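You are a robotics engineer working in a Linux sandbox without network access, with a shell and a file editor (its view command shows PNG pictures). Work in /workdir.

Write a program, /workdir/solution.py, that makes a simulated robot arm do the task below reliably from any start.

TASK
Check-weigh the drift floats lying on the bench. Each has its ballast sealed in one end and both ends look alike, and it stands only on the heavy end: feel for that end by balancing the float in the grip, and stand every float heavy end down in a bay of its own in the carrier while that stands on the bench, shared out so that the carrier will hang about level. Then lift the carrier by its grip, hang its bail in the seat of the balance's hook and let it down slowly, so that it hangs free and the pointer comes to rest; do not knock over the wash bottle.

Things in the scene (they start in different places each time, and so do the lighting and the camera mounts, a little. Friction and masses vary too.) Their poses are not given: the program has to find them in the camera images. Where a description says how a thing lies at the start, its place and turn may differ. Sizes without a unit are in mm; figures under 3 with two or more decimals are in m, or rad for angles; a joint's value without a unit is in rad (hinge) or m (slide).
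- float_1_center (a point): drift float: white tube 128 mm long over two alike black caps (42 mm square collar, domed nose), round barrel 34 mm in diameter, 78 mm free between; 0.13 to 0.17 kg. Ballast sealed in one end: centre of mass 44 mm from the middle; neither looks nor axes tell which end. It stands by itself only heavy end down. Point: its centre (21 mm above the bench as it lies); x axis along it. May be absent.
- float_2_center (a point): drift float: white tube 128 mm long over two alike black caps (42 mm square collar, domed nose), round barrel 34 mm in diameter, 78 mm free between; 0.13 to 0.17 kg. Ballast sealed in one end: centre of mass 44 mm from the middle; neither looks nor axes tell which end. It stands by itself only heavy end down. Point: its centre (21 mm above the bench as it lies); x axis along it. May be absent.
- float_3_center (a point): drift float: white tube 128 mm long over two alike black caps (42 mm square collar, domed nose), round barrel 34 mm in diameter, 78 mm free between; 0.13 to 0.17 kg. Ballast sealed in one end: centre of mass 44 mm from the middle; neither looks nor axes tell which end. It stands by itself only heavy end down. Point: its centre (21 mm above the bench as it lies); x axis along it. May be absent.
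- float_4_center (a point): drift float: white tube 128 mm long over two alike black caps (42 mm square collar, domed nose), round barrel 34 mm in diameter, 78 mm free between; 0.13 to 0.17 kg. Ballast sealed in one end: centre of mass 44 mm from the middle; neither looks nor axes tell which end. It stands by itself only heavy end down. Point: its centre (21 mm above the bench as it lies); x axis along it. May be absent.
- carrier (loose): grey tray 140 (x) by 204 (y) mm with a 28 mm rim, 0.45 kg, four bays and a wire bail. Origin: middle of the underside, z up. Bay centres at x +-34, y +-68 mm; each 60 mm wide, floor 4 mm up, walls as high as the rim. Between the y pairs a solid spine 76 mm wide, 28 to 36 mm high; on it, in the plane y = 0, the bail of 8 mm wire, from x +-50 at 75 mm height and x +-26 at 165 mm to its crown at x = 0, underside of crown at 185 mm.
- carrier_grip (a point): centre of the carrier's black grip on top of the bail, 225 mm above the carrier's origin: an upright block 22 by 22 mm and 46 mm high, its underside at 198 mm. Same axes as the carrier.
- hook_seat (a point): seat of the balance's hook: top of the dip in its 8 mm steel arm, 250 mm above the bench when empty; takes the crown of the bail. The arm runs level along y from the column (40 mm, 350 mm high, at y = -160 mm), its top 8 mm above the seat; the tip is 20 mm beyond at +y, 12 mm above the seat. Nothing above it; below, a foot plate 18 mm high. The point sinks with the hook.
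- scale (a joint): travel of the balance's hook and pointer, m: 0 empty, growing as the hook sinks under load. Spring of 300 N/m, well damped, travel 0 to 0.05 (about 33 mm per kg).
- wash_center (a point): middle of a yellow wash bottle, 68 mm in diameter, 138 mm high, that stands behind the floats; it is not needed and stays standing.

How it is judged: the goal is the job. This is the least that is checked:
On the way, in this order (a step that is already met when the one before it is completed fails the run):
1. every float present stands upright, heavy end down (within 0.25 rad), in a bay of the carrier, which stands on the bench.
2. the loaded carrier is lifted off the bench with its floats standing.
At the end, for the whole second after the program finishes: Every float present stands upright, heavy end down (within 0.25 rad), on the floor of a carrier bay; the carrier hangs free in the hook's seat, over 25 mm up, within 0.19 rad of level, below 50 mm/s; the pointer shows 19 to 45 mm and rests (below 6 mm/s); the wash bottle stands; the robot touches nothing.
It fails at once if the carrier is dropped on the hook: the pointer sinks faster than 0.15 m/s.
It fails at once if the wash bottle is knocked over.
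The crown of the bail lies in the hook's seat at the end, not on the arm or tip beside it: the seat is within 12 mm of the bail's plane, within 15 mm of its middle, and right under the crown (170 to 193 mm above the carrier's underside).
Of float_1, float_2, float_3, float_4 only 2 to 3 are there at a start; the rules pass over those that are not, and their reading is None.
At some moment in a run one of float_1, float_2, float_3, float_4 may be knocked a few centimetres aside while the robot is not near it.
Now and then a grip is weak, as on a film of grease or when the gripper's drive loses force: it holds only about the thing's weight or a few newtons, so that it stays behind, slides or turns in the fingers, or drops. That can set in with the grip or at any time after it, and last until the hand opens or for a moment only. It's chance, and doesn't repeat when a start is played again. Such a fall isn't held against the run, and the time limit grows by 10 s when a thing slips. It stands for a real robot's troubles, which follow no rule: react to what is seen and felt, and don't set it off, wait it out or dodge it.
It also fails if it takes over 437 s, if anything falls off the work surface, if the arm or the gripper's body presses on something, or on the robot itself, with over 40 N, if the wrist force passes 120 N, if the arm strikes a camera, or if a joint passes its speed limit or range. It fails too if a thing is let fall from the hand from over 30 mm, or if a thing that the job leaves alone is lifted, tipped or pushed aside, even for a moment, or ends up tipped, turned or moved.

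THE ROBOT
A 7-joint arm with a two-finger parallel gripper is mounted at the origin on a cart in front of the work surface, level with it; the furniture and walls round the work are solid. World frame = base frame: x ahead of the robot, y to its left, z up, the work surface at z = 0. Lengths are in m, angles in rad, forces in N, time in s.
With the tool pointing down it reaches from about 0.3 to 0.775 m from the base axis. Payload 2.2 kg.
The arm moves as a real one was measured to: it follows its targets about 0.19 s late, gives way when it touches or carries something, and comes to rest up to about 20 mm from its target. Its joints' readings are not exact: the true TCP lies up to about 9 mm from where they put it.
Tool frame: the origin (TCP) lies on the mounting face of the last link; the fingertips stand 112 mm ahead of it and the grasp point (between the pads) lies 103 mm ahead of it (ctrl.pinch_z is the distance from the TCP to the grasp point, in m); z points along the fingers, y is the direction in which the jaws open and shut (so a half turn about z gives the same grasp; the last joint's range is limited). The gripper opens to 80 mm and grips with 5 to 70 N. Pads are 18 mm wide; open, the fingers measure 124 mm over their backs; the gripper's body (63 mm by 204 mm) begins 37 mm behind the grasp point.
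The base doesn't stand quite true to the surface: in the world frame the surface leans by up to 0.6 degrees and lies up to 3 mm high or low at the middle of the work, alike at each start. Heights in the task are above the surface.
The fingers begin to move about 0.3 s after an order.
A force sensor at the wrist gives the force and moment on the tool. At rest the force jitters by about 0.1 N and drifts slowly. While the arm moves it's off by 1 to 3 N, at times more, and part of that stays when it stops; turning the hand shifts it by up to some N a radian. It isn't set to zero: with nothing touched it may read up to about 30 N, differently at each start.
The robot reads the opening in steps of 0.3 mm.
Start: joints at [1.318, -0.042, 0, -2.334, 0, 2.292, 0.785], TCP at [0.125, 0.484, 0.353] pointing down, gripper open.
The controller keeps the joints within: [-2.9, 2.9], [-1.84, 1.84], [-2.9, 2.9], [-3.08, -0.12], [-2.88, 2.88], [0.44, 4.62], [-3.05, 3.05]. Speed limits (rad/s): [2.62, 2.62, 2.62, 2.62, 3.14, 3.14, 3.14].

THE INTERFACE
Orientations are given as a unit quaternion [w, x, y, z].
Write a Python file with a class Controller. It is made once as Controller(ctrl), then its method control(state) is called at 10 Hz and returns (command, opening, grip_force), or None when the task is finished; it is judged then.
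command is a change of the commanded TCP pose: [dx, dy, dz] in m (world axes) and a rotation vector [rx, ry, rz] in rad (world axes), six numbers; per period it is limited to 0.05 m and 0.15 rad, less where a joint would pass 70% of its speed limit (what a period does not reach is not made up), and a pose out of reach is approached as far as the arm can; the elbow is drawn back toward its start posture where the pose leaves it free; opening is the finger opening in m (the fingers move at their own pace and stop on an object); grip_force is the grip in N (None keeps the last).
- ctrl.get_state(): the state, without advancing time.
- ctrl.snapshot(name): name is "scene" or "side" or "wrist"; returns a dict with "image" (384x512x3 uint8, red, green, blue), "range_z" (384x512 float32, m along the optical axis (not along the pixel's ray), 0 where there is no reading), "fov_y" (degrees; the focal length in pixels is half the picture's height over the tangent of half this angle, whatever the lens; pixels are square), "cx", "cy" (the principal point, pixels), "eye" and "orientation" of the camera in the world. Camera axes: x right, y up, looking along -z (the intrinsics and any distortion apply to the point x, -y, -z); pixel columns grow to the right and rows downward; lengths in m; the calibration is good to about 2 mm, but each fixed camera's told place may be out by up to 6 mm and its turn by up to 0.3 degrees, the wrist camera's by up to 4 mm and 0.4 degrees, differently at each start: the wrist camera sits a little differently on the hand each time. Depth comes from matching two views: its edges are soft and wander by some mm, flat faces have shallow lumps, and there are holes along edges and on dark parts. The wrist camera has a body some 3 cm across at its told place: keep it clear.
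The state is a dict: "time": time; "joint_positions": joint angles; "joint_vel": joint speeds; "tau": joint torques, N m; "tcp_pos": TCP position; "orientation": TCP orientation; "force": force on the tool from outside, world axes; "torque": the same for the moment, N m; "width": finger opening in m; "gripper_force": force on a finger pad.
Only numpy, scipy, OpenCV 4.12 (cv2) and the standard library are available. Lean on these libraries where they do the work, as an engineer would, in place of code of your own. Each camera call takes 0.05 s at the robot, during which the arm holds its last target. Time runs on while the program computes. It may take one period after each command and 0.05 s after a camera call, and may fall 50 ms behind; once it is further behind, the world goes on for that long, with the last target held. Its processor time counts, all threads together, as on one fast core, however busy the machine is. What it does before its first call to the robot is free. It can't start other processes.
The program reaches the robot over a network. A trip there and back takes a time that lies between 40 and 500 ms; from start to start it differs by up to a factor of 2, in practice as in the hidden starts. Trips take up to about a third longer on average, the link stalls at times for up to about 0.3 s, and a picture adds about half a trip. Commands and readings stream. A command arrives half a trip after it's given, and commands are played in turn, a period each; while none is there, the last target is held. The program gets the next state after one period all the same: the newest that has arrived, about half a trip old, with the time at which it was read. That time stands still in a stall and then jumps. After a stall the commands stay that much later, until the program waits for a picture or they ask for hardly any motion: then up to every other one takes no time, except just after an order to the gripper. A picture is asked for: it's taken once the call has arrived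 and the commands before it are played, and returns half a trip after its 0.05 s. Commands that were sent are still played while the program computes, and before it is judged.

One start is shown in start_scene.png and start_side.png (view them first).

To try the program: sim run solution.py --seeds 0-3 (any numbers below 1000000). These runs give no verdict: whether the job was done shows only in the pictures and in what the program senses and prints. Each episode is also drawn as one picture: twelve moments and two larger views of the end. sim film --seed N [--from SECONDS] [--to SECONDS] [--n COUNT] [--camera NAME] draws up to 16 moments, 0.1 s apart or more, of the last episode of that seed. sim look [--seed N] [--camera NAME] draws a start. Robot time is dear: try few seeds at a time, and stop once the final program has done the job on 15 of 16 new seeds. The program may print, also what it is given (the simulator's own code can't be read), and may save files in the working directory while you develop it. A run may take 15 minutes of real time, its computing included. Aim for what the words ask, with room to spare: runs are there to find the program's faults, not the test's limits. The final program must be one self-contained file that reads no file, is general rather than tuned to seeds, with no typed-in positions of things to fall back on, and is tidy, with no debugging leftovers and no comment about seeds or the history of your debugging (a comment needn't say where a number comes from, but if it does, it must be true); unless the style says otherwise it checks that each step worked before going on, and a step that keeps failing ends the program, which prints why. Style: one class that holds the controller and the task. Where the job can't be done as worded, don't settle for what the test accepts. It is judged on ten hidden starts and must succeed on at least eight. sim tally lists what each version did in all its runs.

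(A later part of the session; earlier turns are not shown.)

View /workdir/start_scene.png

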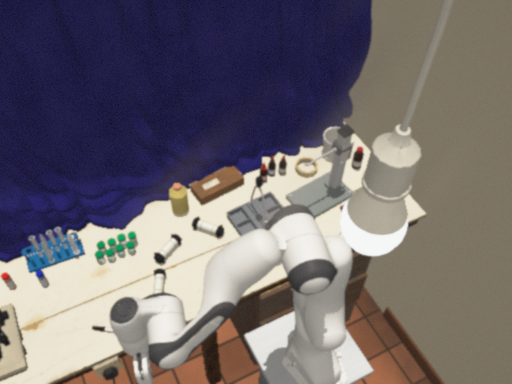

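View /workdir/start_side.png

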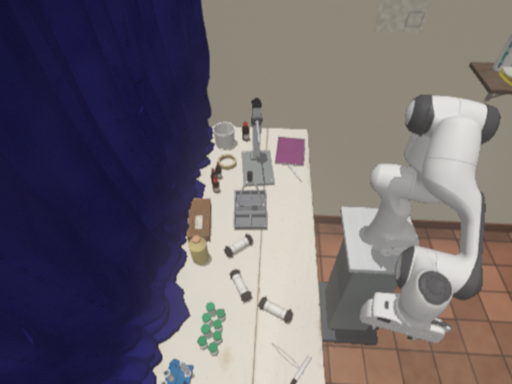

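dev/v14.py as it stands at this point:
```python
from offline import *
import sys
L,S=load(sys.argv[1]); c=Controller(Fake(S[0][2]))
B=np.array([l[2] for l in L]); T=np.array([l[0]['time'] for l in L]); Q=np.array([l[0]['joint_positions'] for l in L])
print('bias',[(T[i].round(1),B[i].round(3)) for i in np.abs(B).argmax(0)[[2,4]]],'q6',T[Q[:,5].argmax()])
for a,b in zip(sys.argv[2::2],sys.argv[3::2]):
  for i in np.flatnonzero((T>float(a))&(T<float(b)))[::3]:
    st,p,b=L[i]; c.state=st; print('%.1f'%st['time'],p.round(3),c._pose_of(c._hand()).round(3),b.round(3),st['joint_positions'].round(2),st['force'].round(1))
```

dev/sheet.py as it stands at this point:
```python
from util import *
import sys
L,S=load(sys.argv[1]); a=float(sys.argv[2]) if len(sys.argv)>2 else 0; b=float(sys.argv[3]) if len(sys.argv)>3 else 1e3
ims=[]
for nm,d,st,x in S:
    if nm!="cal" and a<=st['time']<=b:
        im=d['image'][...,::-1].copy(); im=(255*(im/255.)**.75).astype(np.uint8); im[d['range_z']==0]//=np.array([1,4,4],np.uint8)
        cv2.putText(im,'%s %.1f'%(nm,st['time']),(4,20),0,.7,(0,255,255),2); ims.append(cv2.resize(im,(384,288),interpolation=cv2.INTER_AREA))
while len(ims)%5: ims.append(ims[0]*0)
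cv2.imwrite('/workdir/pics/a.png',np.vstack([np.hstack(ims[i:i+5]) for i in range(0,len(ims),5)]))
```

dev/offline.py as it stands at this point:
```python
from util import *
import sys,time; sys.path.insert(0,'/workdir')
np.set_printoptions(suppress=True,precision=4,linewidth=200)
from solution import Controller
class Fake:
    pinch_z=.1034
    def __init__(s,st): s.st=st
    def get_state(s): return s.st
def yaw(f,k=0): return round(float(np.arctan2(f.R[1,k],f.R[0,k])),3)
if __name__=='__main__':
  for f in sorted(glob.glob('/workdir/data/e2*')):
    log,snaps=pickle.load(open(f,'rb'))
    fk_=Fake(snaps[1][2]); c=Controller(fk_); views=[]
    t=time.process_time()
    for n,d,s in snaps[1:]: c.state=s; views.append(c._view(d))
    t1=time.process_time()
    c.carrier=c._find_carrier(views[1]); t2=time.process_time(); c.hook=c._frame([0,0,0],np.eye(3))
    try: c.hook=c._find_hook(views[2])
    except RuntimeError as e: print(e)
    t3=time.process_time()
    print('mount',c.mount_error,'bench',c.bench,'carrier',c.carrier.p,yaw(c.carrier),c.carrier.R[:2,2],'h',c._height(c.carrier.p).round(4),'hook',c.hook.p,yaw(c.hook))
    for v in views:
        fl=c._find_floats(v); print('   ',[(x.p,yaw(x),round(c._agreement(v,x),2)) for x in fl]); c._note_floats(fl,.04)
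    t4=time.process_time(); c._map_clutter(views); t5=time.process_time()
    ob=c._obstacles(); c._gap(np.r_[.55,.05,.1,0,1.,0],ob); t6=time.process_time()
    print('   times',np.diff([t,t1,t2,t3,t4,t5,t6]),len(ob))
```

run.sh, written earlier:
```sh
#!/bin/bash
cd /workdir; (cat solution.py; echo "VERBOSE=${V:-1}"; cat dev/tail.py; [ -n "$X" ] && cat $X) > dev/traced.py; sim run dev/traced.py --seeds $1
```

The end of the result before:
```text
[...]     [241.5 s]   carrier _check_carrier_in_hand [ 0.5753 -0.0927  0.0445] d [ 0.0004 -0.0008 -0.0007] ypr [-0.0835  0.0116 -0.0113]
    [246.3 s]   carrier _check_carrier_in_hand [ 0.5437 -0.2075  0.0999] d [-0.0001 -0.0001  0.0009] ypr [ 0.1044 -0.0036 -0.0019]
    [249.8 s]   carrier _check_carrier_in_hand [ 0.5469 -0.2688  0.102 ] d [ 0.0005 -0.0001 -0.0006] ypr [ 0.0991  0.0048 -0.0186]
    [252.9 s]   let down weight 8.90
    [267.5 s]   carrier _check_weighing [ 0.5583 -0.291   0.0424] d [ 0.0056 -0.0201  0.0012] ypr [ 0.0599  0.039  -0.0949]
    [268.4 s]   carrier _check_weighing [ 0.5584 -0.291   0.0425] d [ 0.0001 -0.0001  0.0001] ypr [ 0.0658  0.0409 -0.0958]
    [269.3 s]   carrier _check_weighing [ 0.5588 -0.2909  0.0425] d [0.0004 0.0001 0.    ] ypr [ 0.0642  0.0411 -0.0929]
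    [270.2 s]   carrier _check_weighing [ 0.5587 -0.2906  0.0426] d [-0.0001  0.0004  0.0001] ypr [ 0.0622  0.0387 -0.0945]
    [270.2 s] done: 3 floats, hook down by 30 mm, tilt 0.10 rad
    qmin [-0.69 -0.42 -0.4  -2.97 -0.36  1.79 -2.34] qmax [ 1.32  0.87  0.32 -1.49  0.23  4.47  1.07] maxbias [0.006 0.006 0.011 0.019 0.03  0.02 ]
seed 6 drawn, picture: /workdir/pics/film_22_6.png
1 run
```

```bash
cd /workdir/dev && python3 v14.py 55072 58 73 | cut -c1-230
```

```text
bias [(np.float64(114.7), array([ 0.033, -0.016,  0.04 , -0.033, -0.111,  0.217])), (np.float64(129.5), array([ 0.008, -0.009,  0.034,  0.056,  0.182,  0.114]))] q6 56.2083
58.4 [0.532 0.141 0.138 0.26  0.683 0.   ] [ 0.534  0.143  0.132  0.255  0.698 -0.011] [ 0.004  0.001 -0.    -0.011 -0.007 -0.01 ] [ 0.34  0.38 -0.07 -2.57  0.    3.64  0.81] [  7.6   5.3 -12.5]
58.7 [0.532 0.141 0.127 0.26  0.683 0.   ] [ 0.534  0.143  0.132  0.255  0.698 -0.011] [ 0.004  0.001 -0.    -0.011 -0.007 -0.01 ] [ 0.34  0.38 -0.07 -2.57  0.    3.64  0.81] [  7.4   5.3 -12.7]
59.0 [0.532 0.141 0.111 0.26  0.683 0.   ] [ 0.534  0.143  0.132  0.255  0.698 -0.011] [ 0.004  0.001 -0.    -0.011 -0.007 -0.01 ] [ 0.34  0.38 -0.07 -2.57  0.    3.64  0.81] [  7.6   5.4 -12.7]
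59.3 [0.532 0.141 0.107 0.26  0.683 0.   ] [ 0.533  0.143  0.13   0.254  0.694 -0.009] [ 0.004  0.001 -0.    -0.011 -0.007 -0.01 ] [ 0.33  0.38 -0.07 -2.57  0.    3.64  0.81] [  7.8   5.4 -12.3]
59.6 [0.532 0.141 0.107 0.26  0.683 0.   ] [ 0.529  0.142  0.114  0.255  0.669 -0.01 ] [ 0.004  0.001 -0.    -0.011 -0.007 -0.01 ] [ 0.33  0.41 -0.06 -2.56  0.    3.64  0.81] [  7.3   4.5 -12.4]
59.9 [0.532 0.141 0.107 0.26  0.683 0.   ] [ 0.53   0.142  0.104  0.256  0.666 -0.011] [ 0.004  0.001 -0.    -0.011 -0.007 -0.01 ] [ 0.33  0.44 -0.06 -2.55  0.    3.66  0.81] [  8.    4.9 -13.1]
60.2 [0.532 0.141 0.107 0.26  0.683 0.   ] [ 0.531  0.142  0.104  0.255  0.667 -0.01 ] [ 0.004  0.001 -0.    -0.011 -0.007 -0.01 ] [ 0.32  0.45 -0.06 -2.54  0.    3.66  0.81] [  7.9   5.6 -12.5]
60.5 [0.532 0.141 0.107 0.26  0.683 0.   ] [ 0.531  0.142  0.104  0.255  0.668 -0.009] [ 0.004  0.001 -0.    -0.011 -0.007 -0.01 ] [ 0.32  0.45 -0.06 -2.54  0.    3.66  0.81] [  7.7   5.5 -12.6]
60.8 [0.532 0.141 0.107 0.26  0.683 0.   ] [ 0.531  0.142  0.104  0.254  0.668 -0.009] [ 0.004  0.001 -0.    -0.011 -0.007 -0.01 ] [ 0.32  0.45 -0.05 -2.54  0.    3.66  0.81] [  7.6   5.1 -12.7]
61.1 [0.532 0.141 0.107 0.26  0.683 0.   ] [ 0.531  0.142  0.104  0.254  0.668 -0.009] [ 0.004  0.001 -0.    -0.011 -0.007 -0.01 ] [ 0.32  0.45 -0.05 -2.54  0.    3.66  0.81] [  7.6   5.1 -12.5]
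61.4 [0.532 0.141 0.104 0.26  0.683 0.   ] [ 0.531  0.142  0.104  0.254  0.668 -0.009] [ 0.004  0.001 -0.    -0.01  -0.008 -0.009] [ 0.32  0.45 -0.05 -2.54  0.01  3.66  0.81] [  7.5   5.2 -12.7]
61.7 [0.532 0.141 0.098 0.26  0.683 0.   ] [ 0.531  0.142  0.104  0.254  0.668 -0.009] [ 0.004  0.001 -0.    -0.008 -0.011 -0.007] [ 0.32  0.45 -0.05 -2.54  0.01  3.66  0.81] [  7.6   5.2 -12.7]
62.0 [0.532 0.141 0.093 0.26  0.683 0.   ] [ 0.53   0.142  0.103  0.254  0.669 -0.008] [ 0.004  0.001 -0.    -0.006 -0.013 -0.005] [ 0.32  0.45 -0.05 -2.54  0.01  3.66  0.81] [  7.8   5.5 -12.5]
62.3 [0.532 0.141 0.09  0.26  0.683 0.   ] [ 0.53   0.142  0.099  0.253  0.67  -0.007] [ 0.004  0.001 -0.    -0.005 -0.015 -0.003] [ 0.31  0.46 -0.05 -2.54  0.01  3.68  0.81] [  7.5   5.5 -12.3]
62.6 [0.532 0.141 0.087 0.26  0.683 0.   ] [ 0.53   0.141  0.093  0.252  0.673 -0.006] [ 0.005  0.001 -0.    -0.003 -0.016 -0.001] [ 0.31  0.49 -0.04 -2.53  0.01  3.69  0.81] [  7.7   5.5 -12.6]
62.9 [0.532 0.141 0.085 0.26  0.683 0.   ] [ 0.531  0.141  0.089  0.251  0.678 -0.005] [ 0.005  0.001 -0.    -0.002 -0.017  0.002] [ 0.3   0.5  -0.04 -2.53  0.01  3.71  0.81] [  7.2   5.4 -10.8]
63.2 [0.532 0.141 0.085 0.26  0.683 0.   ] [ 0.532  0.141  0.089  0.251  0.684 -0.005] [ 0.005  0.001 -0.    -0.002 -0.017  0.003] [ 0.3   0.51 -0.03 -2.53  0.01  3.72  0.8 ] [  6.8   5.1 -10.1]
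63.5 [0.532 0.141 0.085 0.26  0.683 0.   ] [ 0.533  0.141  0.089  0.251  0.69  -0.004] [ 0.005  0.001 -0.    -0.002 -0.017  0.003] [ 0.29  0.51 -0.03 -2.52  0.01  3.73  0.8 ] [ 6.3  5.2 -8.4]
63.8 [0.532 0.141 0.085 0.26  0.683 0.   ] [ 0.533  0.141  0.089  0.251  0.694 -0.003] [ 0.005  0.001 -0.    -0.002 -0.017  0.003] [ 0.29  0.51 -0.03 -2.52  0.01  3.73  0.8 ] [ 6.5  5.  -8.6]
64.1 [0.532 0.141 0.085 0.26  0.683 0.   ] [ 0.533  0.141  0.087  0.252  0.692 -0.003] [ 0.005  0.001 -0.    -0.002 -0.017  0.003] [ 0.29  0.52 -0.03 -2.52  0.01  3.73  0.8 ] [  7.5   5.6 -10.9]
64.4 [0.532 0.141 0.085 0.26  0.683 0.   ] [ 0.533  0.141  0.085  0.252  0.689 -0.004] [ 0.005  0.001 -0.    -0.002 -0.017  0.003] [ 0.29  0.52 -0.02 -2.52  0.01  3.73  0.8 ] [  7.3   5.3 -11. ]
64.7 [0.529 0.141 0.088 0.26  0.683 0.   ] [ 0.533  0.141  0.085  0.252  0.689 -0.003] [ 0.005  0.001 -0.    -0.002 -0.017  0.003] [ 0.29  0.52 -0.02 -2.52  0.01  3.73  0.8 ] [  7.6   5.  -10.9]
65.0 [0.518 0.138 0.102 0.26  0.683 0.   ] [ 0.533  0.141  0.085  0.252  0.689 -0.003] [ 0.005  0.001 -0.    -0.002 -0.017  0.003] [ 0.29  0.52 -0.02 -2.52  0.01  3.73  0.8 ] [  7.2   5.1 -10.9]
65.3 [0.507 0.135 0.116 0.26  0.683 0.   ] [ 0.533  0.141  0.085  0.253  0.689 -0.003] [ 0.005  0.001 -0.    -0.002 -0.017  0.003] [ 0.28  0.52 -0.02 -2.52  0.01  3.73  0.8 ] [  7.4   5.  -10.7]
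65.6 [0.504 0.134 0.123 0.26  0.683 0.   ] [ 0.533  0.141  0.086  0.253  0.692 -0.003] [ 0.005  0.001 -0.    -0.002 -0.017  0.003] [ 0.28  0.52 -0.02 -2.52  0.01  3.73  0.8 ] [  7.6   5.2 -10.7]
65.9 [0.504 0.134 0.157 0.26  0.683 0.   ] [ 0.524  0.139  0.102  0.252  0.702 -0.002] [ 0.005  0.001 -0.    -0.002 -0.017  0.003] [ 0.28  0.46 -0.02 -2.57  0.01  3.73  0.8 ] [  7.3   5.7 -10.9]
66.2 [0.504 0.134 0.201 0.26  0.683 0.   ] [ 0.517  0.137  0.112  0.252  0.707 -0.002] [ 0.005  0.001 -0.    -0.002 -0.017  0.003] [ 0.28  0.42 -0.02 -2.6   0.01  3.73  0.8 ] [  6.8   4.6 -11.2]
66.5 [0.504 0.134 0.212 0.272 0.677 0.   ] [ 0.516  0.137  0.121  0.252  0.717 -0.001] [ 0.005  0.001 -0.    -0.002 -0.017  0.003] [ 0.28  0.4  -0.02 -2.62  0.01  3.73  0.8 ] [  7.5   5.8 -12. ]
66.8 [0.507 0.135 0.212 0.378 0.622 0.   ] [0.521 0.139 0.155 0.252 0.717 0.   ] [ 0.005  0.001 -0.    -0.002 -0.017  0.003] [ 0.28  0.29 -0.02 -2.63  0.01  3.63  0.79] [  8.3   4.8 -12. ]
67.1 [0.511 0.136 0.212 0.579 0.519 0.   ] [0.521 0.139 0.199 0.254 0.719 0.001] [ 0.005  0.001 -0.    -0.002 -0.017  0.003] [ 0.28  0.15 -0.02 -2.65  0.01  3.52  0.79] [  8.6   4.8 -11.3]
67.4 [0.515 0.137 0.212 0.791 0.409 0.   ] [ 0.513  0.141  0.209  0.323  0.699 -0.011] [ 0.005  0.001 -0.    -0.002 -0.017  0.003] [ 0.22  0.09 -0.   -2.67 -0.18  3.46  0.88] [  7.4   5.7 -11.3]
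67.7 [0.52  0.138 0.212 1.004 0.3   0.   ] [0.507 0.143 0.207 0.376 0.652 0.015] [ 0.005  0.001 -0.    -0.002 -0.017  0.003] [-0.13  0.09  0.23 -2.62 -0.7   3.39  1.24] [  6.6   5.1 -10.5]
68.0 [0.524 0.139 0.212 1.216 0.19  0.   ] [ 0.499  0.143  0.189  0.453  0.555 -0.011] [ 0.005  0.001 -0.    -0.002 -0.017  0.003] [-0.69  0.16  0.78 -2.58 -0.89  3.25  1.29] [  7.1   5.4 -11.2]
68.3 [0.529 0.14  0.212 1.429 0.081 0.   ] [ 0.505  0.144  0.184  0.655  0.444 -0.053] [ 0.005  0.001 -0.    -0.002 -0.017  0.003] [-1.08  0.33  1.19 -2.52 -0.83  3.01  0.99] [  5.6   6.3 -12.3]
68.6 [ 0.533  0.142  0.212  1.642 -0.029  0.   ] [ 0.513  0.148  0.184  0.839  0.363 -0.063] [ 0.005  0.001 -0.    -0.002 -0.017  0.003] [-1.11  0.44  1.27 -2.45 -0.77  2.83  0.73] [  7.    7.4 -13.1]
68.9 [ 0.536  0.142  0.212  1.783 -0.102  0.   ] [ 0.518  0.153  0.184  1.072  0.259 -0.078] [ 0.005  0.001 -0.    -0.002 -0.017  0.003] [-1.07  0.49  1.28 -2.38 -0.7   2.66  0.45] [  4.9   8.5 -13.6]
69.2 [ 0.537  0.143  0.212  1.819 -0.12   0.   ] [ 0.521  0.161  0.182  1.259  0.177 -0.091] [ 0.005  0.001 -0.    -0.002 -0.017  0.003] [-0.99  0.49  1.25 -2.32 -0.68  2.56  0.27] [  5.    8.5 -12.6]
69.5 [ 0.537  0.143  0.212  1.819 -0.12   0.   ] [ 0.526  0.167  0.176  1.494  0.076 -0.109] [ 0.005  0.001 -0.    -0.002 -0.017  0.003] [-0.86  0.47  1.16 -2.27 -0.67  2.49  0.06] [  4.1   9.3 -14. ]
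70.6 [ 0.537  0.142  0.201  1.815 -0.12   0.   ] [ 0.528  0.167  0.178  1.623 -0.028 -0.116] [ 0.014 -0.025  0.037 -0.128  0.079  0.191] [-0.64  0.34  0.95 -2.25 -0.55  2.49 -0.13] [  3.4   8.9 -14.3]
70.8 [ 0.536  0.141  0.173  1.806 -0.12   0.   ] [ 0.528  0.166  0.178  1.623 -0.028 -0.115] [ 0.014 -0.025  0.037 -0.128  0.079  0.191] [-0.64  0.34  0.95 -2.25 -0.55  2.49 -0.13] [  2.8   9.1 -14.4]
71.2 [ 0.536  0.14   0.15   1.798 -0.12   0.   ] [ 0.535  0.146  0.193  1.774 -0.099 -0.041] [ 0.014 -0.025  0.037 -0.128  0.079  0.191] [-0.6   0.31  0.9  -2.19 -0.49  2.36 -0.36] [  2.4   8.3 -14.4]
71.5 [ 0.536  0.14   0.145  1.796 -0.12   0.   ] [ 0.539  0.14   0.191  1.812 -0.142 -0.017] [ 0.014 -0.025  0.037 -0.128  0.079  0.191] [-0.47  0.29  0.78 -2.17 -0.48  2.33 -0.4 ] [  2.3   9.1 -14.3]
71.8 [ 0.536  0.14   0.145  1.796 -0.12   0.   ] [ 0.536  0.138  0.166  1.816 -0.14  -0.001] [ 0.014 -0.025  0.037 -0.128  0.079  0.191] [-0.36  0.32  0.66 -2.18 -0.49  2.37 -0.4 ] [  1.4   8.3 -14.8]
72.1 [ 0.536  0.14   0.145  1.796 -0.12   0.   ] [ 0.537  0.137  0.15   1.818 -0.141  0.002] [ 0.014 -0.025  0.037 -0.128  0.079  0.191] [-0.28  0.34  0.56 -2.18 -0.49  2.4  -0.4 ] [  2.4   8.5 -15. ]
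72.4 [ 0.536  0.14   0.145  1.796 -0.12   0.   ] [ 0.538  0.138  0.146  1.816 -0.149 -0.001] [ 0.014 -0.025  0.037 -0.128  0.079  0.191] [-0.22  0.34  0.5  -2.18 -0.48  2.42 -0.4 ] [  2.2   8.1 -15.7]
72.7 [ 0.536  0.14   0.145  1.796 -0.12   0.   ] [ 0.538  0.138  0.143  1.802 -0.15  -0.001] [ 0.014 -0.025  0.037 -0.128  0.079  0.191] [-0.16  0.33  0.44 -2.18 -0.45  2.43 -0.4 ] [  1.8   8.9 -14.9]
73.0 [ 0.536  0.14   0.145  1.796 -0.12   0.   ] [ 0.538  0.139  0.143  1.798 -0.153 -0.003] [ 0.012 -0.023  0.039 -0.097  0.089  0.188] [-0.1   0.33  0.38 -2.18 -0.43  2.44 -0.41] [  2.    8.3 -15.3]
```

```bash
cd /workdir && python3 -m pyflakes solution.py 2>&1 | head; awk 'length>120' solution.py | wc -l; for n in $(grep -oP '^    [A-Z_]+(?= =)' solution.py) $(grep -oP '(?<=def )_[a-z_]+' solution.py); do c=$(grep -c "\.$n\b" solution.py); [ $c = 0 ] && echo unused $n; done; md5sum solution.py; sim run solution.py --seeds 100-103
```

```text
0
unused __init__
2d42ebc5c7760009c952c413ee012663  solution.py
seed 100: ran (248.57 s, 1.08 s of it while the program computed)
  peaks (forces smoothed over 0.04 s; joint_speed as a share of its limit): {'wrist_N': 8.08, 'joint_speed': 0.49}
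  printed:
    [  8.7 s] found 2 floats, the carrier and the hook
    [ 27.5 s] step failed: the ballast moment is not clear: -0.023 N m
    [ 62.5 s] ballast moment +0.057 N m
    [128.8 s] float set into bay 1
    [152.2 s] ballast moment -0.070 N m
    [196.3 s] float set into bay 2
    [246.9 s] done: 2 floats, hook down by 26 mm, tilt 0.02 rad
seed 101: ran (204.17 s, 1.07 s of it while the program computed)
  peaks (forces smoothed over 0.04 s; joint_speed as a share of its limit): {'wrist_N': 7.72, 'joint_speed': 0.61}
  printed:
    [  8.4 s] found 2 floats, the carrier and the hook
    [ 23.2 s] ballast moment -0.068 N m
    [ 81.2 s] float set into bay 1
    [103.0 s] ballast moment +0.044 N m
    [150.6 s] float set into bay 2
    [202.6 s] done: 2 floats, hook down by 25 mm, tilt 0.01 rad
seed 102: ran (79.25 s, 1.46 s of it while the program computed)
  peaks (forces smoothed over 0.04 s; joint_speed as a share of its limit): {'wrist_N': 1.45, 'joint_speed': 0.25}
  printed:
    [  8.3 s] found 3 floats, the carrier and the hook
    [ 13.5 s] step failed: there is no room for the hand
    [ 25.1 s] step failed: there is no room for the hand
    [ 33.9 s] step failed: there is no room for the hand
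    [ 42.6 s] step failed: there is no room for the hand
    [ 51.2 s] step failed: there is no room for the hand
    [ 59.9 s] step failed: there is no room for the hand
    [ 68.8 s] step failed: there is no room for the hand
    [ 77.7 s] step failed: there is no room for the hand
    [ 77.7 s] giving up: the steps keep failing
seed 103: ran (203.57 s, 1.23 s of it while the program computed)
  peaks (forces smoothed over 0.04 s; joint_speed as a share of its limit): {'wrist_N': 7.77, 'joint_speed': 0.65}
  printed:
    [  8.2 s] found 2 floats, the carrier and the hook
    [ 22.9 s] ballast moment -0.056 N m
    [ 84.8 s] float set into bay 1
    [107.2 s] ballast moment -0.139 N m
    [151.0 s] float set into bay 2
    [202.0 s] done: 2 floats, hook down by 25 mm, tilt 0.01 rad
seed 100 drawn, picture: /workdir/pics/film_26_100.png
seed 101 drawn, picture: /workdir/pics/film_26_101.png
seed 102 drawn, picture: /workdir/pics/film_26_102.png
seed 103 drawn, picture: /workdir/pics/film_26_103.png
4 run
```

```bash
cd /workdir/dev && echo "Controller.DEADLINE=15" > x3.py && X=dev/x3.py ./run.sh 102; echo "Controller.DEADLINE=70" > x3.py && X=dev/x3.py ./run.sh 100; sim look --seed 102 --camera scene
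```

```text
seed 102: ran (16.71 s, 0.27 s of it while the program computed)
  peaks (forces smoothed over 0.04 s; joint_speed as a share of its limit): {'wrist_N': 1.61, 'joint_speed': 0.22}
  printed:
    tag 67890
    mount [0.0018 0.     0.0028]
    [  8.3 s]   carrier _find_carrier [ 0.5776 -0.1144  0.0038] d [ 0.0015 -0.0063  0.0041] ypr [-0.2922  0.0059 -0.0067]
    [  8.3 s]   hook [ 0.5926 -0.3301  0.2566] d [-0.0006 -0.0003  0.0004] h 0.2508
    [  8.3 s] found 3 floats, the carrier and the hook
    [ 13.5 s] step failed: there is no room for the hand
    [ 15.1 s] giving up: time has run out
    qmin [-0.24 -0.37 -0.38 -2.39 -0.35  1.92  0.79] qmax [ 1.32  0.48  0.14 -1.63 -0.    2.71  1.74] maxbias [0. 0. 0. 0. 0. 0.]
seed 102 drawn, picture: /workdir/pics/film_27_102.png
1 run
seed 100: ran (71.71 s, 0.45 s of it while the program computed)
  peaks (forces smoothed over 0.04 s; joint_speed as a share of its limit): {'wrist_N': 3.61, 'joint_speed': 0.29}
  printed:
    tag 77101
    mount [-0.0018  0.0003 -0.0002]
    [  8.7 s]   carrier _find_carrier [ 0.6227 -0.1164  0.0042] d [ 0.004  -0.0052  0.003 ] ypr [-0.2266  0.0068 -0.0032]
    [  8.7 s]   hook [ 0.5823 -0.3206  0.2572] d [-0.0008  0.0006  0.0005] h 0.2509
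    [  8.7 s] found 2 floats, the carrier and the hook
    [ 26.7 s]   moment -0.018 fz -1.50
    [ 27.7 s] step failed: the ballast moment is not clear: -0.018 N m
    [ 41.1 s]   touch 0.0003 err [-0.0005 -0.0002]
    [ 46.6 s]   carrier _find_carrier [ 0.6236 -0.1179  0.0044] d [ 0.0031 -0.0026  0.0026] ypr [-0.2162  0.0113 -0.0044]
    [ 49.6 s]   survey [(None, array([-0.126,  0.275,  0.02 ])), (None, array([-0.273,  0.36 ,  0.022]))]
    [ 62.0 s]   moment 0.051 fz -1.64
    [ 63.0 s] ballast moment +0.051 N m
    [ 70.0 s] giving up: time has run out
    qmin [-0.26 -0.37 -0.38 -2.49 -0.46  2.07 -2.18] qmax [ 1.32  0.74  0.31 -1.77  0.08  2.84  0.83] maxbias [0.005 0.003 0.    0.005 0.02  0.013]
seed 100 drawn, picture: /workdir/pics/film_28_100.png
1 run
picture: /workdir/dev/pics/look_4.png
```

```bash
cd /workdir/dev && python3 sheet.py 67890; cat > v24.py <<'E'
from offline import *
L,S=load('67890'); c=Controller(Fake(S[0][2])); c._calibrate(S[0][1])
V=[]
for nm,shot,st,ex in S[1:4]: c.state=st; V.append(c._view(shot))
c.carrier=c._find_carrier(V[1]); c.hook=c._find_hook(V[2]); si=[f for v in V for f in c._find_floats(v)]; c._map_clutter(V); c._strike_from_clutter(si)
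c.floats=c._distinct(si,.07)
for f in si: print('sight',f.p,f.R[:,0])
for k in range(2):
  for it in c.floats:
    ob=c._obstacles(without=it); g=c._middle_grasps(it); print(it.p,it.R[:,0],max(c._gap(p,ob,.06) for p,_ in g), [round(c._gap(p,ob,.06),4) for p,cc in g if p[5]==0 and abs(p[4])<.1])
    n=c.clutter[np.linalg.norm(c.clutter-it.p,axis=1)<.07]; print('   clutter near',len(n),c._into(it,n)[:6])
  if k==0:
    c.state=S[4][2]; fl=c._find_floats(c._view(S[4][1])); print([f.p for f in fl]); c._update_floats(fl)
E
python3 v24.py; python3 - <<'E'
from offline import *
L,S=load('77101'); c=Controller(Fake(S[0][2]))
for st,p,b in L[::3]:
    if 12<st['time']<29:
        c.state=st; R=c._hand().R; print('%.1f'%st['time'],c._pose_of(c._hand()).round(3),'w %.3f'%st['width'],'M %.3f'%(-st['torque']@R[:,1]),(R.T@st['force']).round(2),st['joint_positions'].round(2))
E
```

View /workdir/pics/a.png

```text
sight [0.5831 0.3483 0.023 ] [ 0.4046 -0.9144  0.0092]
sight [0.6241 0.0936 0.0196] [ 0.8749 -0.484   0.0175]
sight [0.4626 0.1152 0.0175] [0.9531 0.3025 0.0043]
sight [0.6272 0.0886 0.0197] [ 0.873  -0.4875  0.0176]
sight [0.4658 0.1108 0.0176] [0.9593 0.2824 0.0047]
[0.5831 0.3483 0.023 ] [ 0.4046 -0.9144  0.0092] 0.0074307119758478275 [np.float64(-0.0038), np.float64(-0.0038)]
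   clutter near 23 [[-0.0167  0.0504 -0.0015]
 [-0.0152  0.0502  0.008 ]
 [-0.0162  0.0489  0.0313]
 [-0.0153  0.0514  0.0354]
 [-0.0223  0.0549  0.0368]
 [-0.0041  0.0509 -0.0102]]
[0.6241 0.0936 0.0196] [ 0.8749 -0.484   0.0175] 0.0081835049168878 [np.float64(-0.0038), np.float64(-0.0038)]
   clutter near 0 []
[0.4626 0.1152 0.0175] [0.9531 0.3025 0.0043] 0.08016376672316104 [np.float64(0.0402), np.float64(0.0402)]
   clutter near 0 []
[array([0.6245, 0.0925, 0.0222])]
[0.5831 0.3483 0.023 ] [ 0.4046 -0.9144  0.0092] 0.0074307119758478275 [np.float64(-0.0038), np.float64(-0.0038)]
   clutter near 23 [[-0.0167  0.0504 -0.0015]
 [-0.0152  0.0502  0.008 ]
 [-0.0162  0.0489  0.0313]
 [-0.0153  0.0514  0.0354]
 [-0.0223  0.0549  0.0368]
 [-0.0041  0.0509 -0.0102]]
[0.6245 0.0925 0.0222] [ 0.8691 -0.4943  0.017 ] 0.009289254638885393 [np.float64(-0.003), np.float64(-0.003)]
   clutter near 0 []
[0.4626 0.1152 0.0175] [0.9531 0.3025 0.0043] 0.08060870762040477 [np.float64(0.0379), np.float64(0.0402)]
   clutter near 0 []
12.2 [ 0.577 -0.002  0.228  1.391 -0.089  0.012] w 0.060 M -0.033 [-9.91 12.49  4.41] [-0.06  0.22  0.08 -2.05 -0.13  2.24 -0.5 ]
12.5 [ 0.583  0.042  0.192  1.656 -0.142  0.009] w 0.060 M -0.066 [-10.46   9.45   7.55] [ 0.    0.29  0.1  -2.06 -0.24  2.32 -0.6 ]
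12.8 [ 0.588  0.084  0.157  1.914 -0.194  0.006] w 0.060 M -0.119 [-14.52   6.47   9.94] [ 0.07  0.36  0.11 -2.06 -0.35  2.42 -0.69]
13.1 [ 0.589  0.117  0.13   2.097 -0.223  0.007] w 0.060 M -0.212 [-14.55   4.01   7.98] [ 0.13  0.42  0.1  -2.06 -0.43  2.49 -0.75]
14.0 [ 0.591  0.127  0.119  2.196 -0.249  0.012] w 0.060 M -0.204 [-13.96   3.02   8.8 ] [ 0.2   0.44  0.04 -2.06 -0.46  2.54 -0.8 ]
14.3 [ 0.591  0.127  0.119  2.196 -0.249  0.012] w 0.060 M -0.206 [-14.2    2.92   8.88] [ 0.2   0.44  0.04 -2.06 -0.46  2.54 -0.8 ]
14.6 [ 0.593  0.126  0.12   2.189 -0.253  0.009] w 0.060 M -0.211 [-14.35   2.84   9.22] [ 0.22  0.45  0.02 -2.05 -0.45  2.54 -0.8 ]
14.9 [ 0.606  0.13   0.122  2.122 -0.246 -0.008] w 0.060 M -0.186 [-13.5    3.86   8.4 ] [ 0.25  0.47 -0.01 -2.   -0.4   2.52 -0.77]
15.8 [ 0.621  0.135  0.122  2.038 -0.245 -0.011] w 0.060 M -0.204 [-13.83   5.     8.75] [ 0.3   0.52 -0.05 -1.93 -0.35  2.48 -0.72]
16.1 [ 0.621  0.135  0.122  2.037 -0.245 -0.011] w 0.060 M -0.192 [-13.97   4.98   8.87] [ 0.3   0.52 -0.05 -1.93 -0.35  2.48 -0.72]
16.4 [ 0.621  0.135  0.121  2.035 -0.246 -0.01 ] w 0.060 M -0.197 [-13.57   5.09   8.41] [ 0.3   0.52 -0.05 -1.93 -0.35  2.48 -0.72]
16.7 [ 0.618  0.134  0.111  2.037 -0.246  0.006] w 0.060 M -0.198 [-14.     5.12   8.38] [ 0.31  0.53 -0.07 -1.93 -0.34  2.48 -0.72]
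17.0 [ 0.616  0.134  0.086  2.037 -0.246  0.018] w 0.060 M -0.203 [-13.77   5.91   7.92] [ 0.33  0.58 -0.08 -1.92 -0.34  2.51 -0.71]
17.3 [ 0.616  0.134  0.061  2.037 -0.245  0.021] w 0.060 M -0.212 [-13.7    5.77   9.42] [ 0.34  0.64 -0.09 -1.91 -0.34  2.54 -0.71]
17.6 [ 0.617  0.134  0.056  2.034 -0.246  0.02 ] w 0.060 M -0.206 [-13.72   5.55   8.33] [ 0.35  0.65 -0.1  -1.9  -0.33  2.55 -0.71]
17.9 [ 0.618  0.134  0.057  2.03  -0.247  0.018] w 0.060 M -0.198 [-13.88   5.49   8.67] [ 0.35  0.65 -0.11 -1.9  -0.33  2.55 -0.71]
18.2 [ 0.618  0.135  0.058  2.026 -0.248  0.018] w 0.060 M -0.213 [-13.66   5.45   8.66] [ 0.36  0.65 -0.12 -1.9  -0.32  2.55 -0.71]
18.5 [ 0.618  0.135  0.058  2.024 -0.248  0.017] w 0.060 M -0.204 [-13.83   5.26   9.1 ] [ 0.37  0.65 -0.12 -1.9  -0.31  2.55 -0.71]
18.8 [ 0.622  0.137  0.058  2.02  -0.256  0.003] w 0.060 M -0.226 [-13.23   5.23   8.78] [ 0.38  0.66 -0.14 -1.89 -0.31  2.56 -0.7 ]
19.1 [ 0.622  0.137  0.058  2.018 -0.257  0.002] w 0.060 M -0.218 [-13.79   5.29   8.77] [ 0.39  0.66 -0.14 -1.89 -0.31  2.56 -0.7 ]
19.4 [ 0.622  0.137  0.058  2.016 -0.257  0.001] w 0.060 M -0.221 [-13.72   5.53   9.24] [ 0.39  0.66 -0.15 -1.89 -0.3   2.56 -0.7 ]
19.7 [ 0.622  0.137  0.058  2.014 -0.257  0.001] w 0.060 M -0.223 [-13.44   5.66   8.98] [ 0.39  0.66 -0.15 -1.89 -0.3   2.56 -0.7 ]
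20.0 [ 0.622  0.137  0.058  2.013 -0.257  0.001] w 0.060 M -0.212 [-13.67   5.53   8.78] [ 0.4   0.66 -0.15 -1.89 -0.3   2.56 -0.7 ]
20.3 [ 0.622  0.137  0.057  2.012 -0.257 -0.   ] w 0.060 M -0.211 [-13.57   5.7    8.79] [ 0.4   0.66 -0.15 -1.89 -0.3   2.57 -0.7 ]
20.6 [ 0.622  0.137  0.05   2.013 -0.256 -0.   ] w 0.060 M -0.214 [-13.27   6.06   9.1 ] [ 0.4   0.68 -0.16 -1.89 -0.29  2.58 -0.7 ]
20.9 [ 0.621  0.137  0.037  2.016 -0.255  0.001] w 0.060 M -0.224 [-13.14   5.22   8.92] [ 0.4   0.7  -0.16 -1.88 -0.29  2.6  -0.7 ]
21.2 [ 0.622  0.137  0.026  2.018 -0.255  0.002] w 0.060 M -0.227 [-13.78   4.95   8.89] [ 0.4   0.73 -0.16 -1.87 -0.29  2.61 -0.7 ]
21.4 [ 0.622  0.137  0.023  2.017 -0.255  0.002] w 0.060 M -0.213 [-13.23   5.65   9.17] [ 0.41  0.74 -0.16 -1.87 -0.29  2.62 -0.7 ]
21.8 [ 0.622  0.137  0.024  2.016 -0.255  0.001] w 0.060 M -0.226 [-13.46   5.56   8.8 ] [ 0.41  0.74 -0.17 -1.87 -0.28  2.62 -0.7 ]
22.1 [ 0.622  0.137  0.024  2.014 -0.256  0.001] w 0.060 M -0.216 [-13.53   5.49   8.66] [ 0.41  0.74 -0.17 -1.87 -0.28  2.62 -0.7 ]
22.4 [ 0.623  0.137  0.024  2.013 -0.256  0.   ] w 0.060 M -0.218 [-13.65   5.59   8.82] [ 0.41  0.74 -0.17 -1.87 -0.28  2.62 -0.7 ]
22.7 [ 0.622  0.137  0.024  2.012 -0.256  0.   ] w 0.044 M -0.223 [-13.64   5.63   9.16] [ 0.41  0.74 -0.17 -1.87 -0.28  2.62 -0.7 ]
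23.0 [ 0.623  0.137  0.024  2.012 -0.256  0.   ] w 0.033 M -0.221 [-13.72   5.62   8.81] [ 0.42  0.74 -0.17 -1.87 -0.28  2.62 -0.7 ]
23.3 [ 0.623  0.137  0.024  2.011 -0.256  0.   ] w 0.033 M -0.208 [-13.52   5.46   8.85] [ 0.42  0.74 -0.17 -1.87 -0.27  2.62 -0.7 ]
23.6 [ 0.623  0.137  0.024  2.01  -0.256  0.   ] w 0.033 M -0.218 [-13.46   5.44   8.62] [ 0.42  0.74 -0.18 -1.87 -0.27  2.62 -0.7 ]
23.9 [ 0.623  0.137  0.024  2.01  -0.257 -0.   ] w 0.033 M -0.264 [-13.09   5.51   9.36] [ 0.42  0.74 -0.18 -1.87 -0.27  2.62 -0.7 ]
24.2 [ 0.627  0.138  0.029  2.007 -0.26  -0.011] w 0.033 M -0.255 [-13.28   4.94  10.53] [ 0.42  0.73 -0.18 -1.86 -0.27  2.62 -0.7 ]
24.5 [ 0.634  0.14   0.053  1.997 -0.263 -0.032] w 0.033 M -0.235 [-13.83   4.35  10.34] [ 0.42  0.69 -0.18 -1.86 -0.27  2.6  -0.7 ]
24.8 [ 0.636  0.141  0.071  1.99  -0.265 -0.036] w 0.033 M -0.240 [-13.06   5.82  10.57] [ 0.42  0.66 -0.18 -1.86 -0.27  2.57 -0.7 ]
25.1 [ 0.633  0.14   0.07   1.99  -0.264 -0.03 ] w 0.033 M -0.236 [-12.9    5.82  10.54] [ 0.42  0.66 -0.18 -1.87 -0.27  2.57 -0.7 ]
25.4 [ 0.629  0.138  0.062  1.993 -0.263 -0.015] w 0.033 M -0.239 [-12.67   5.61  10.64] [ 0.43  0.66 -0.18 -1.88 -0.27  2.57 -0.7 ]
25.7 [ 0.625  0.137  0.054  1.997 -0.263 -0.001] w 0.033 M -0.247 [-12.7    5.94  10.45] [ 0.43  0.68 -0.18 -1.88 -0.27  2.57 -0.7 ]
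26.0 [ 0.625  0.137  0.054  1.997 -0.263 -0.001] w 0.033 M -0.235 [-13.25   5.9   10.46] [ 0.43  0.68 -0.18 -1.88 -0.27  2.57 -0.7 ]
26.3 [ 0.625  0.137  0.054  1.997 -0.263 -0.001] w 0.033 M -0.237 [-13.04   5.89  10.55] [ 0.43  0.68 -0.18 -1.88 -0.27  2.57 -0.7 ]
26.6 [ 0.625  0.137  0.054  1.997 -0.263 -0.001] w 0.033 M -0.243 [-12.94   5.89  10.6 ] [ 0.43  0.68 -0.18 -1.88 -0.27  2.57 -0.7 ]
26.9 [ 0.625  0.137  0.054  1.997 -0.263 -0.001] w 0.033 M -0.239 [-13.22   5.8   10.38] [ 0.43  0.68 -0.18 -1.88 -0.27  2.57 -0.7 ]
27.8 [ 0.625  0.137  0.054  1.997 -0.263 -0.001] w 0.033 M -0.236 [-13.04   5.64  10.37] [ 0.43  0.68 -0.18 -1.88 -0.27  2.57 -0.7 ]
28.1 [ 0.625  0.137  0.054  1.997 -0.263 -0.001] w 0.033 M -0.240 [-13.27   5.89  10.44] [ 0.43  0.68 -0.18 -1.88 -0.27  2.57 -0.7 ]
28.4 [ 0.625  0.137  0.054  1.997 -0.263 -0.001] w 0.033 M -0.251 [-13.     6.    10.44] [ 0.43  0.68 -0.18 -1.88 -0.27  2.57 -0.7 ]
28.7 [ 0.625  0.137  0.054  1.997 -0.263 -0.001] w 0.033 M -0.243 [-13.    5.8  10.3] [ 0.43  0.68 -0.18 -1.88 -0.27  2.57 -0.7 ]
```

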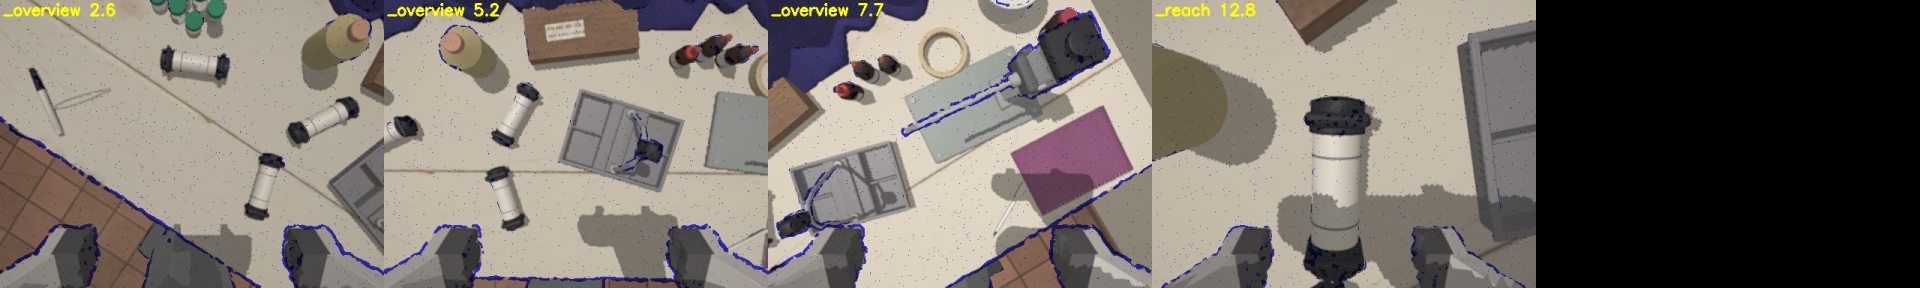

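```bash
cd /workdir/dev && cat > v25.py <<'E'
from offline import *
for tag in '77101 22620 28405 50062 38372 25621 55072 89582'.split():
    L,S=load(tag); c=Controller(Fake(S[0][2]))
    W=np.array([l[0]['width'] for l in L]); T=np.array([l[0]['time'] for l in L]); P=np.array([l[1] for l in L]); F=np.array([np.r_[l[0]['force'],l[0]['torque']] for l in L])
    for i in np.flatnonzero((W[:-1]<.0345)&(W[1:]>=.0345)&(W[:-1]>.03)):
        j=i
        while j>i-90 and P[j,2]<P[i,2]+.016: j-=1
        while j>i-90 and abs(P[j,2]-P[j-1,2])>1e-6: j-=1
        if j<=i-90: continue
        c.state=L[i][0]; R=c._hand().R; d=F[j-5:j].mean(0)-F[i+6:i+11].mean(0)
        print(tag,'%.0f'%T[i],'pitch %.2f'%P[i,4],'M %.3f'%(-d[3:]@R[:,1]),'F hand',(R.T@d[:3]).round(2),'Fz %.2f'%d[2])
E
python3 v25.py; cat >> v24.py <<'E'
for it in c.floats[:2]:
    ob=c._obstacles(without=it); axis=it.R[:,0]; res=[]
    for yaw in c._reachable_yaws(np.arctan2(axis[1], axis[0]), np.pi, it.p):
     for op in (.06,.05):
      for pitch in (0,-.25,.25,-.45,.45):
        print('yaw %.2f op %.2f pitch %.2f'%(yaw,op,pitch),np.array([c._gap(np.r_[it.p,yaw,pitch,r],ob,op) for r in (-.44,-.33,-.22,-.11,0,.11,.22,.33,.44)]))
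E
python3 v24.py | tail -42
```

```text
77101 42 pitch -0.24 M 0.001 F hand [ 0.28 -0.12  1.56] Fz -1.58
22620 31 pitch -0.00 M -0.075 F hand [ 0.35 -0.02  1.47] Fz -1.47
22620 51 pitch 1.09 M 0.253 F hand [-1.16  0.06  0.83] Fz -1.41
22620 115 pitch -0.01 M 0.077 F hand [-0.29  0.04  1.51] Fz -1.51
22620 149 pitch 1.08 M 0.276 F hand [-1.32  0.11  0.69] Fz -1.49
22620 182 pitch 0.29 M 0.202 F hand [-0.59  0.11  1.64] Fz -1.74
22620 217 pitch 1.08 M 0.288 F hand [-1.36  0.02  0.67] Fz -1.51
28405 40 pitch 0.01 M -0.028 F hand [-0.06 -0.22  1.45] Fz -1.45
28405 63 pitch 1.09 M 0.263 F hand [-1.29 -0.11  0.91] Fz -1.57
28405 124 pitch -0.00 M -0.077 F hand [ 0.04 -0.08  1.71] Fz -1.71
28405 131 pitch -0.21 M -0.449 F hand [ 0.42 -0.05 -0.1 ] Fz 0.02
28405 157 pitch 1.08 M 0.253 F hand [-1.41  0.21  0.84] Fz -1.64
50062 33 pitch -0.00 M -0.054 F hand [-0.25 -0.08  1.22] Fz -1.22
50062 52 pitch 1.09 M 0.240 F hand [-1.03  0.03  0.57] Fz -1.17
50062 113 pitch 0.00 M -0.070 F hand [0.03 0.02 1.39] Fz -1.39
50062 123 pitch -0.48 M -0.022 F hand [0.26 0.28 0.13] Fz -0.23
50062 142 pitch 1.09 M 0.241 F hand [-1.21  0.21  0.85] Fz -1.46
50062 180 pitch 0.01 M -0.085 F hand [ 0.21 -0.19  1.63] Fz -1.63
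50062 206 pitch 1.08 M 0.228 F hand [-1.21  0.03  0.83] Fz -1.45
38372 39 pitch -0.00 M 0.103 F hand [0.05 0.11 1.7 ] Fz -1.70
38372 64 pitch 1.08 M 0.271 F hand [-1.36  0.01  0.53] Fz -1.45
38372 127 pitch -0.00 M -0.072 F hand [-0.04  0.    1.58] Fz -1.58
38372 158 pitch 0.73 M 0.171 F hand [-1.07  0.07  1.13] Fz -1.55
25621 36 pitch 0.00 M -0.060 F hand [-0.09  0.07  1.45] Fz -1.45
25621 57 pitch 1.09 M 0.276 F hand [-1.35 -0.14  0.66] Fz -1.51
25621 82 pitch -0.12 M -0.067 F hand [ 0.25 -0.4   1.54] Fz -1.56
25621 113 pitch -0.00 M -0.062 F hand [-0.06  0.08  1.31] Fz -1.31
25621 134 pitch 1.09 M 0.234 F hand [-1.27  0.14  0.66] Fz -1.43
55072 36 pitch -0.01 M 0.111 F hand [0.18 0.03 1.04] Fz -1.04
55072 64 pitch 0.68 M 0.149 F hand [-0.9   0.01  1.34] Fz -1.61
55072 122 pitch -0.00 M 0.082 F hand [-0.12  0.06  1.41] Fz -1.41
55072 161 pitch 1.09 M 0.273 F hand [-1.01  0.11  0.75] Fz -1.24
89582 32 pitch -0.00 M -0.076 F hand [-0.15  0.32  1.43] Fz -1.43
89582 54 pitch 1.09 M 0.281 F hand [-1.48  0.03  0.72] Fz -1.65
89582 118 pitch 0.01 M -0.055 F hand [0.06 0.02 1.45] Fz -1.45
89582 146 pitch 1.09 M 0.243 F hand [-1.11 -0.11  0.38] Fz -1.16
89582 178 pitch -0.00 M -0.071 F hand [0.   0.08 1.28] Fz -1.28
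89582 205 pitch 1.09 M 0.239 F hand [-1.18  0.04  0.66] Fz -1.35
[0.4626 0.1152 0.0175] [0.9531 0.3025 0.0043] 0.08060870762040477 [np.float64(0.0379), np.float64(0.0402)]
   clutter near 0 []
yaw -1.15 op 0.06 pitch 0.00 [-0.0247 -0.0228 -0.0199 -0.011  -0.0038 -0.001   0.0035  0.0053  0.0069]
yaw -1.15 op 0.06 pitch -0.25 [-0.0308 -0.0277 -0.0223 -0.014  -0.0065  0.001   0.0031  0.0047  0.0075]
yaw -1.15 op 0.06 pitch 0.25 [-0.029  -0.0238 -0.0178 -0.0112 -0.0071 -0.0019  0.0011  0.0033  0.0048]
yaw -1.15 op 0.06 pitch -0.45 [-0.032  -0.0312 -0.0246 -0.0162 -0.0094  0.0011  0.0059  0.006   0.0077]
yaw -1.15 op 0.06 pitch 0.45 [-0.0302 -0.0251 -0.0189 -0.0167 -0.0128 -0.0072 -0.001   0.0036  0.0052]
yaw -1.15 op 0.05 pitch 0.00 [-0.0247 -0.0228 -0.0199 -0.011  -0.0018  0.0027  0.006   0.0091  0.0103]
yaw -1.15 op 0.05 pitch -0.25 [-0.0308 -0.0277 -0.0223 -0.014  -0.0065  0.0027  0.0074  0.0097  0.0114]
yaw -1.15 op 0.05 pitch 0.25 [-0.029  -0.0238 -0.0178 -0.0112 -0.0071 -0.0003  0.0054  0.0083  0.0098]
yaw -1.15 op 0.05 pitch -0.45 [-0.032  -0.0312 -0.0246 -0.0162 -0.0094  0.0011  0.0094  0.0104  0.012 ]
yaw -1.15 op 0.05 pitch 0.45 [-0.0302 -0.0251 -0.0189 -0.0167 -0.0128 -0.0072 -0.001   0.0085  0.0102]
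yaw 1.99 op 0.06 pitch 0.00 [ 0.0069  0.0053  0.0035 -0.001  -0.0038 -0.011  -0.0199 -0.0228 -0.0247]
yaw 1.99 op 0.06 pitch -0.25 [ 0.0048  0.0033  0.0011 -0.0019 -0.0071 -0.0112 -0.0178 -0.0238 -0.029 ]
yaw 1.99 op 0.06 pitch 0.25 [ 0.0075  0.0047  0.0031  0.001  -0.0065 -0.014  -0.0223 -0.0277 -0.0308]
yaw 1.99 op 0.06 pitch -0.45 [ 0.0052  0.0036 -0.001  -0.0072 -0.0128 -0.0167 -0.0189 -0.0251 -0.0302]
yaw 1.99 op 0.06 pitch 0.45 [ 0.0077  0.006   0.0059  0.0011 -0.0094 -0.0162 -0.0246 -0.0312 -0.032 ]
yaw 1.99 op 0.05 pitch 0.00 [ 0.0103  0.0091  0.006   0.0027 -0.0018 -0.011  -0.0199 -0.0228 -0.0247]
yaw 1.99 op 0.05 pitch -0.25 [ 0.0098  0.0083  0.0054 -0.0003 -0.0071 -0.0112 -0.0178 -0.0238 -0.029 ]
yaw 1.99 op 0.05 pitch 0.25 [ 0.0114  0.0097  0.0074  0.0027 -0.0065 -0.014  -0.0223 -0.0277 -0.0308]
yaw 1.99 op 0.05 pitch -0.45 [ 0.0102  0.0085 -0.001  -0.0072 -0.0128 -0.0167 -0.0189 -0.0251 -0.0302]
yaw 1.99 op 0.05 pitch 0.45 [ 0.012   0.0104  0.0094  0.0011 -0.0094 -0.0162 -0.0246 -0.0312 -0.032 ]
yaw -0.52 op 0.06 pitch 0.00 [-0.0114 -0.0114 -0.0114 -0.0087 -0.0035 -0.0022  0.0018 -0.0008 -0.006 ]
yaw -0.52 op 0.06 pitch -0.25 [-0.027  -0.0263 -0.0232 -0.0182 -0.0143 -0.0081 -0.0036 -0.0116 -0.0244]
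yaw -0.52 op 0.06 pitch 0.25 [-0.0084 -0.0045 -0.0022  0.0009  0.0022  0.0053  0.0093  0.001  -0.0038]
yaw -0.52 op 0.06 pitch -0.45 [-0.0313 -0.0315 -0.0301 -0.0266 -0.0197 -0.0139 -0.0089 -0.0225 -0.0396]
yaw -0.52 op 0.06 pitch 0.45 [-0.0061 -0.0024  0.0016  0.0065  0.0107  0.0155  0.0093  0.003  -0.002 ]
yaw -0.52 op 0.05 pitch 0.00 [-0.0114 -0.0114 -0.0114 -0.0087 -0.0035 -0.0022  0.0018 -0.0008 -0.006 ]
yaw -0.52 op 0.05 pitch -0.25 [-0.027  -0.0263 -0.0232 -0.0182 -0.0143 -0.0081 -0.0036 -0.0116 -0.0244]
yaw -0.52 op 0.05 pitch 0.25 [-0.0084 -0.0045 -0.0022  0.0009  0.0022  0.0053  0.0093  0.001  -0.0038]
yaw -0.52 op 0.05 pitch -0.45 [-0.0313 -0.0315 -0.0301 -0.0266 -0.0197 -0.0139 -0.0089 -0.0225 -0.0396]
yaw -0.52 op 0.05 pitch 0.45 [-0.0061 -0.0024  0.0016  0.0065  0.0107  0.0155  0.0093  0.003  -0.002 ]
yaw 2.62 op 0.06 pitch 0.00 [-0.006  -0.0008  0.0018 -0.0022 -0.0035 -0.0087 -0.0114 -0.0114 -0.0114]
yaw 2.62 op 0.06 pitch -0.25 [-0.0038  0.001   0.0093  0.0053  0.0022  0.0009 -0.0022 -0.0045 -0.0084]
yaw 2.62 op 0.06 pitch 0.25 [-0.0244 -0.0116 -0.0036 -0.0081 -0.0143 -0.0182 -0.0232 -0.0263 -0.027 ]
yaw 2.62 op 0.06 pitch -0.45 [-0.0062 -0.0057 -0.0039 -0.0033 -0.0024 -0.0012  0.0016 -0.0024 -0.0061]
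yaw 2.62 op 0.06 pitch 0.45 [-0.0396 -0.0225 -0.0089 -0.0139 -0.0197 -0.0266 -0.0301 -0.0315 -0.0313]
yaw 2.62 op 0.05 pitch 0.00 [-0.006  -0.0008  0.0018 -0.0022 -0.0035 -0.0087 -0.0114 -0.0114 -0.0114]
yaw 2.62 op 0.05 pitch -0.25 [-0.0038  0.001   0.0093  0.0053  0.0022  0.0009 -0.0022 -0.0045 -0.0084]
yaw 2.62 op 0.05 pitch 0.25 [-0.0244 -0.0116 -0.0036 -0.0081 -0.0143 -0.0182 -0.0232 -0.0263 -0.027 ]
yaw 2.62 op 0.05 pitch -0.45 [-0.0062 -0.0057 -0.0039 -0.0033 -0.0024 -0.0012  0.0016 -0.0024 -0.0061]
yaw 2.62 op 0.05 pitch 0.45 [-0.0396 -0.0225 -0.0089 -0.0139 -0.0197 -0.0266 -0.0301 -0.0315 -0.0313]
```

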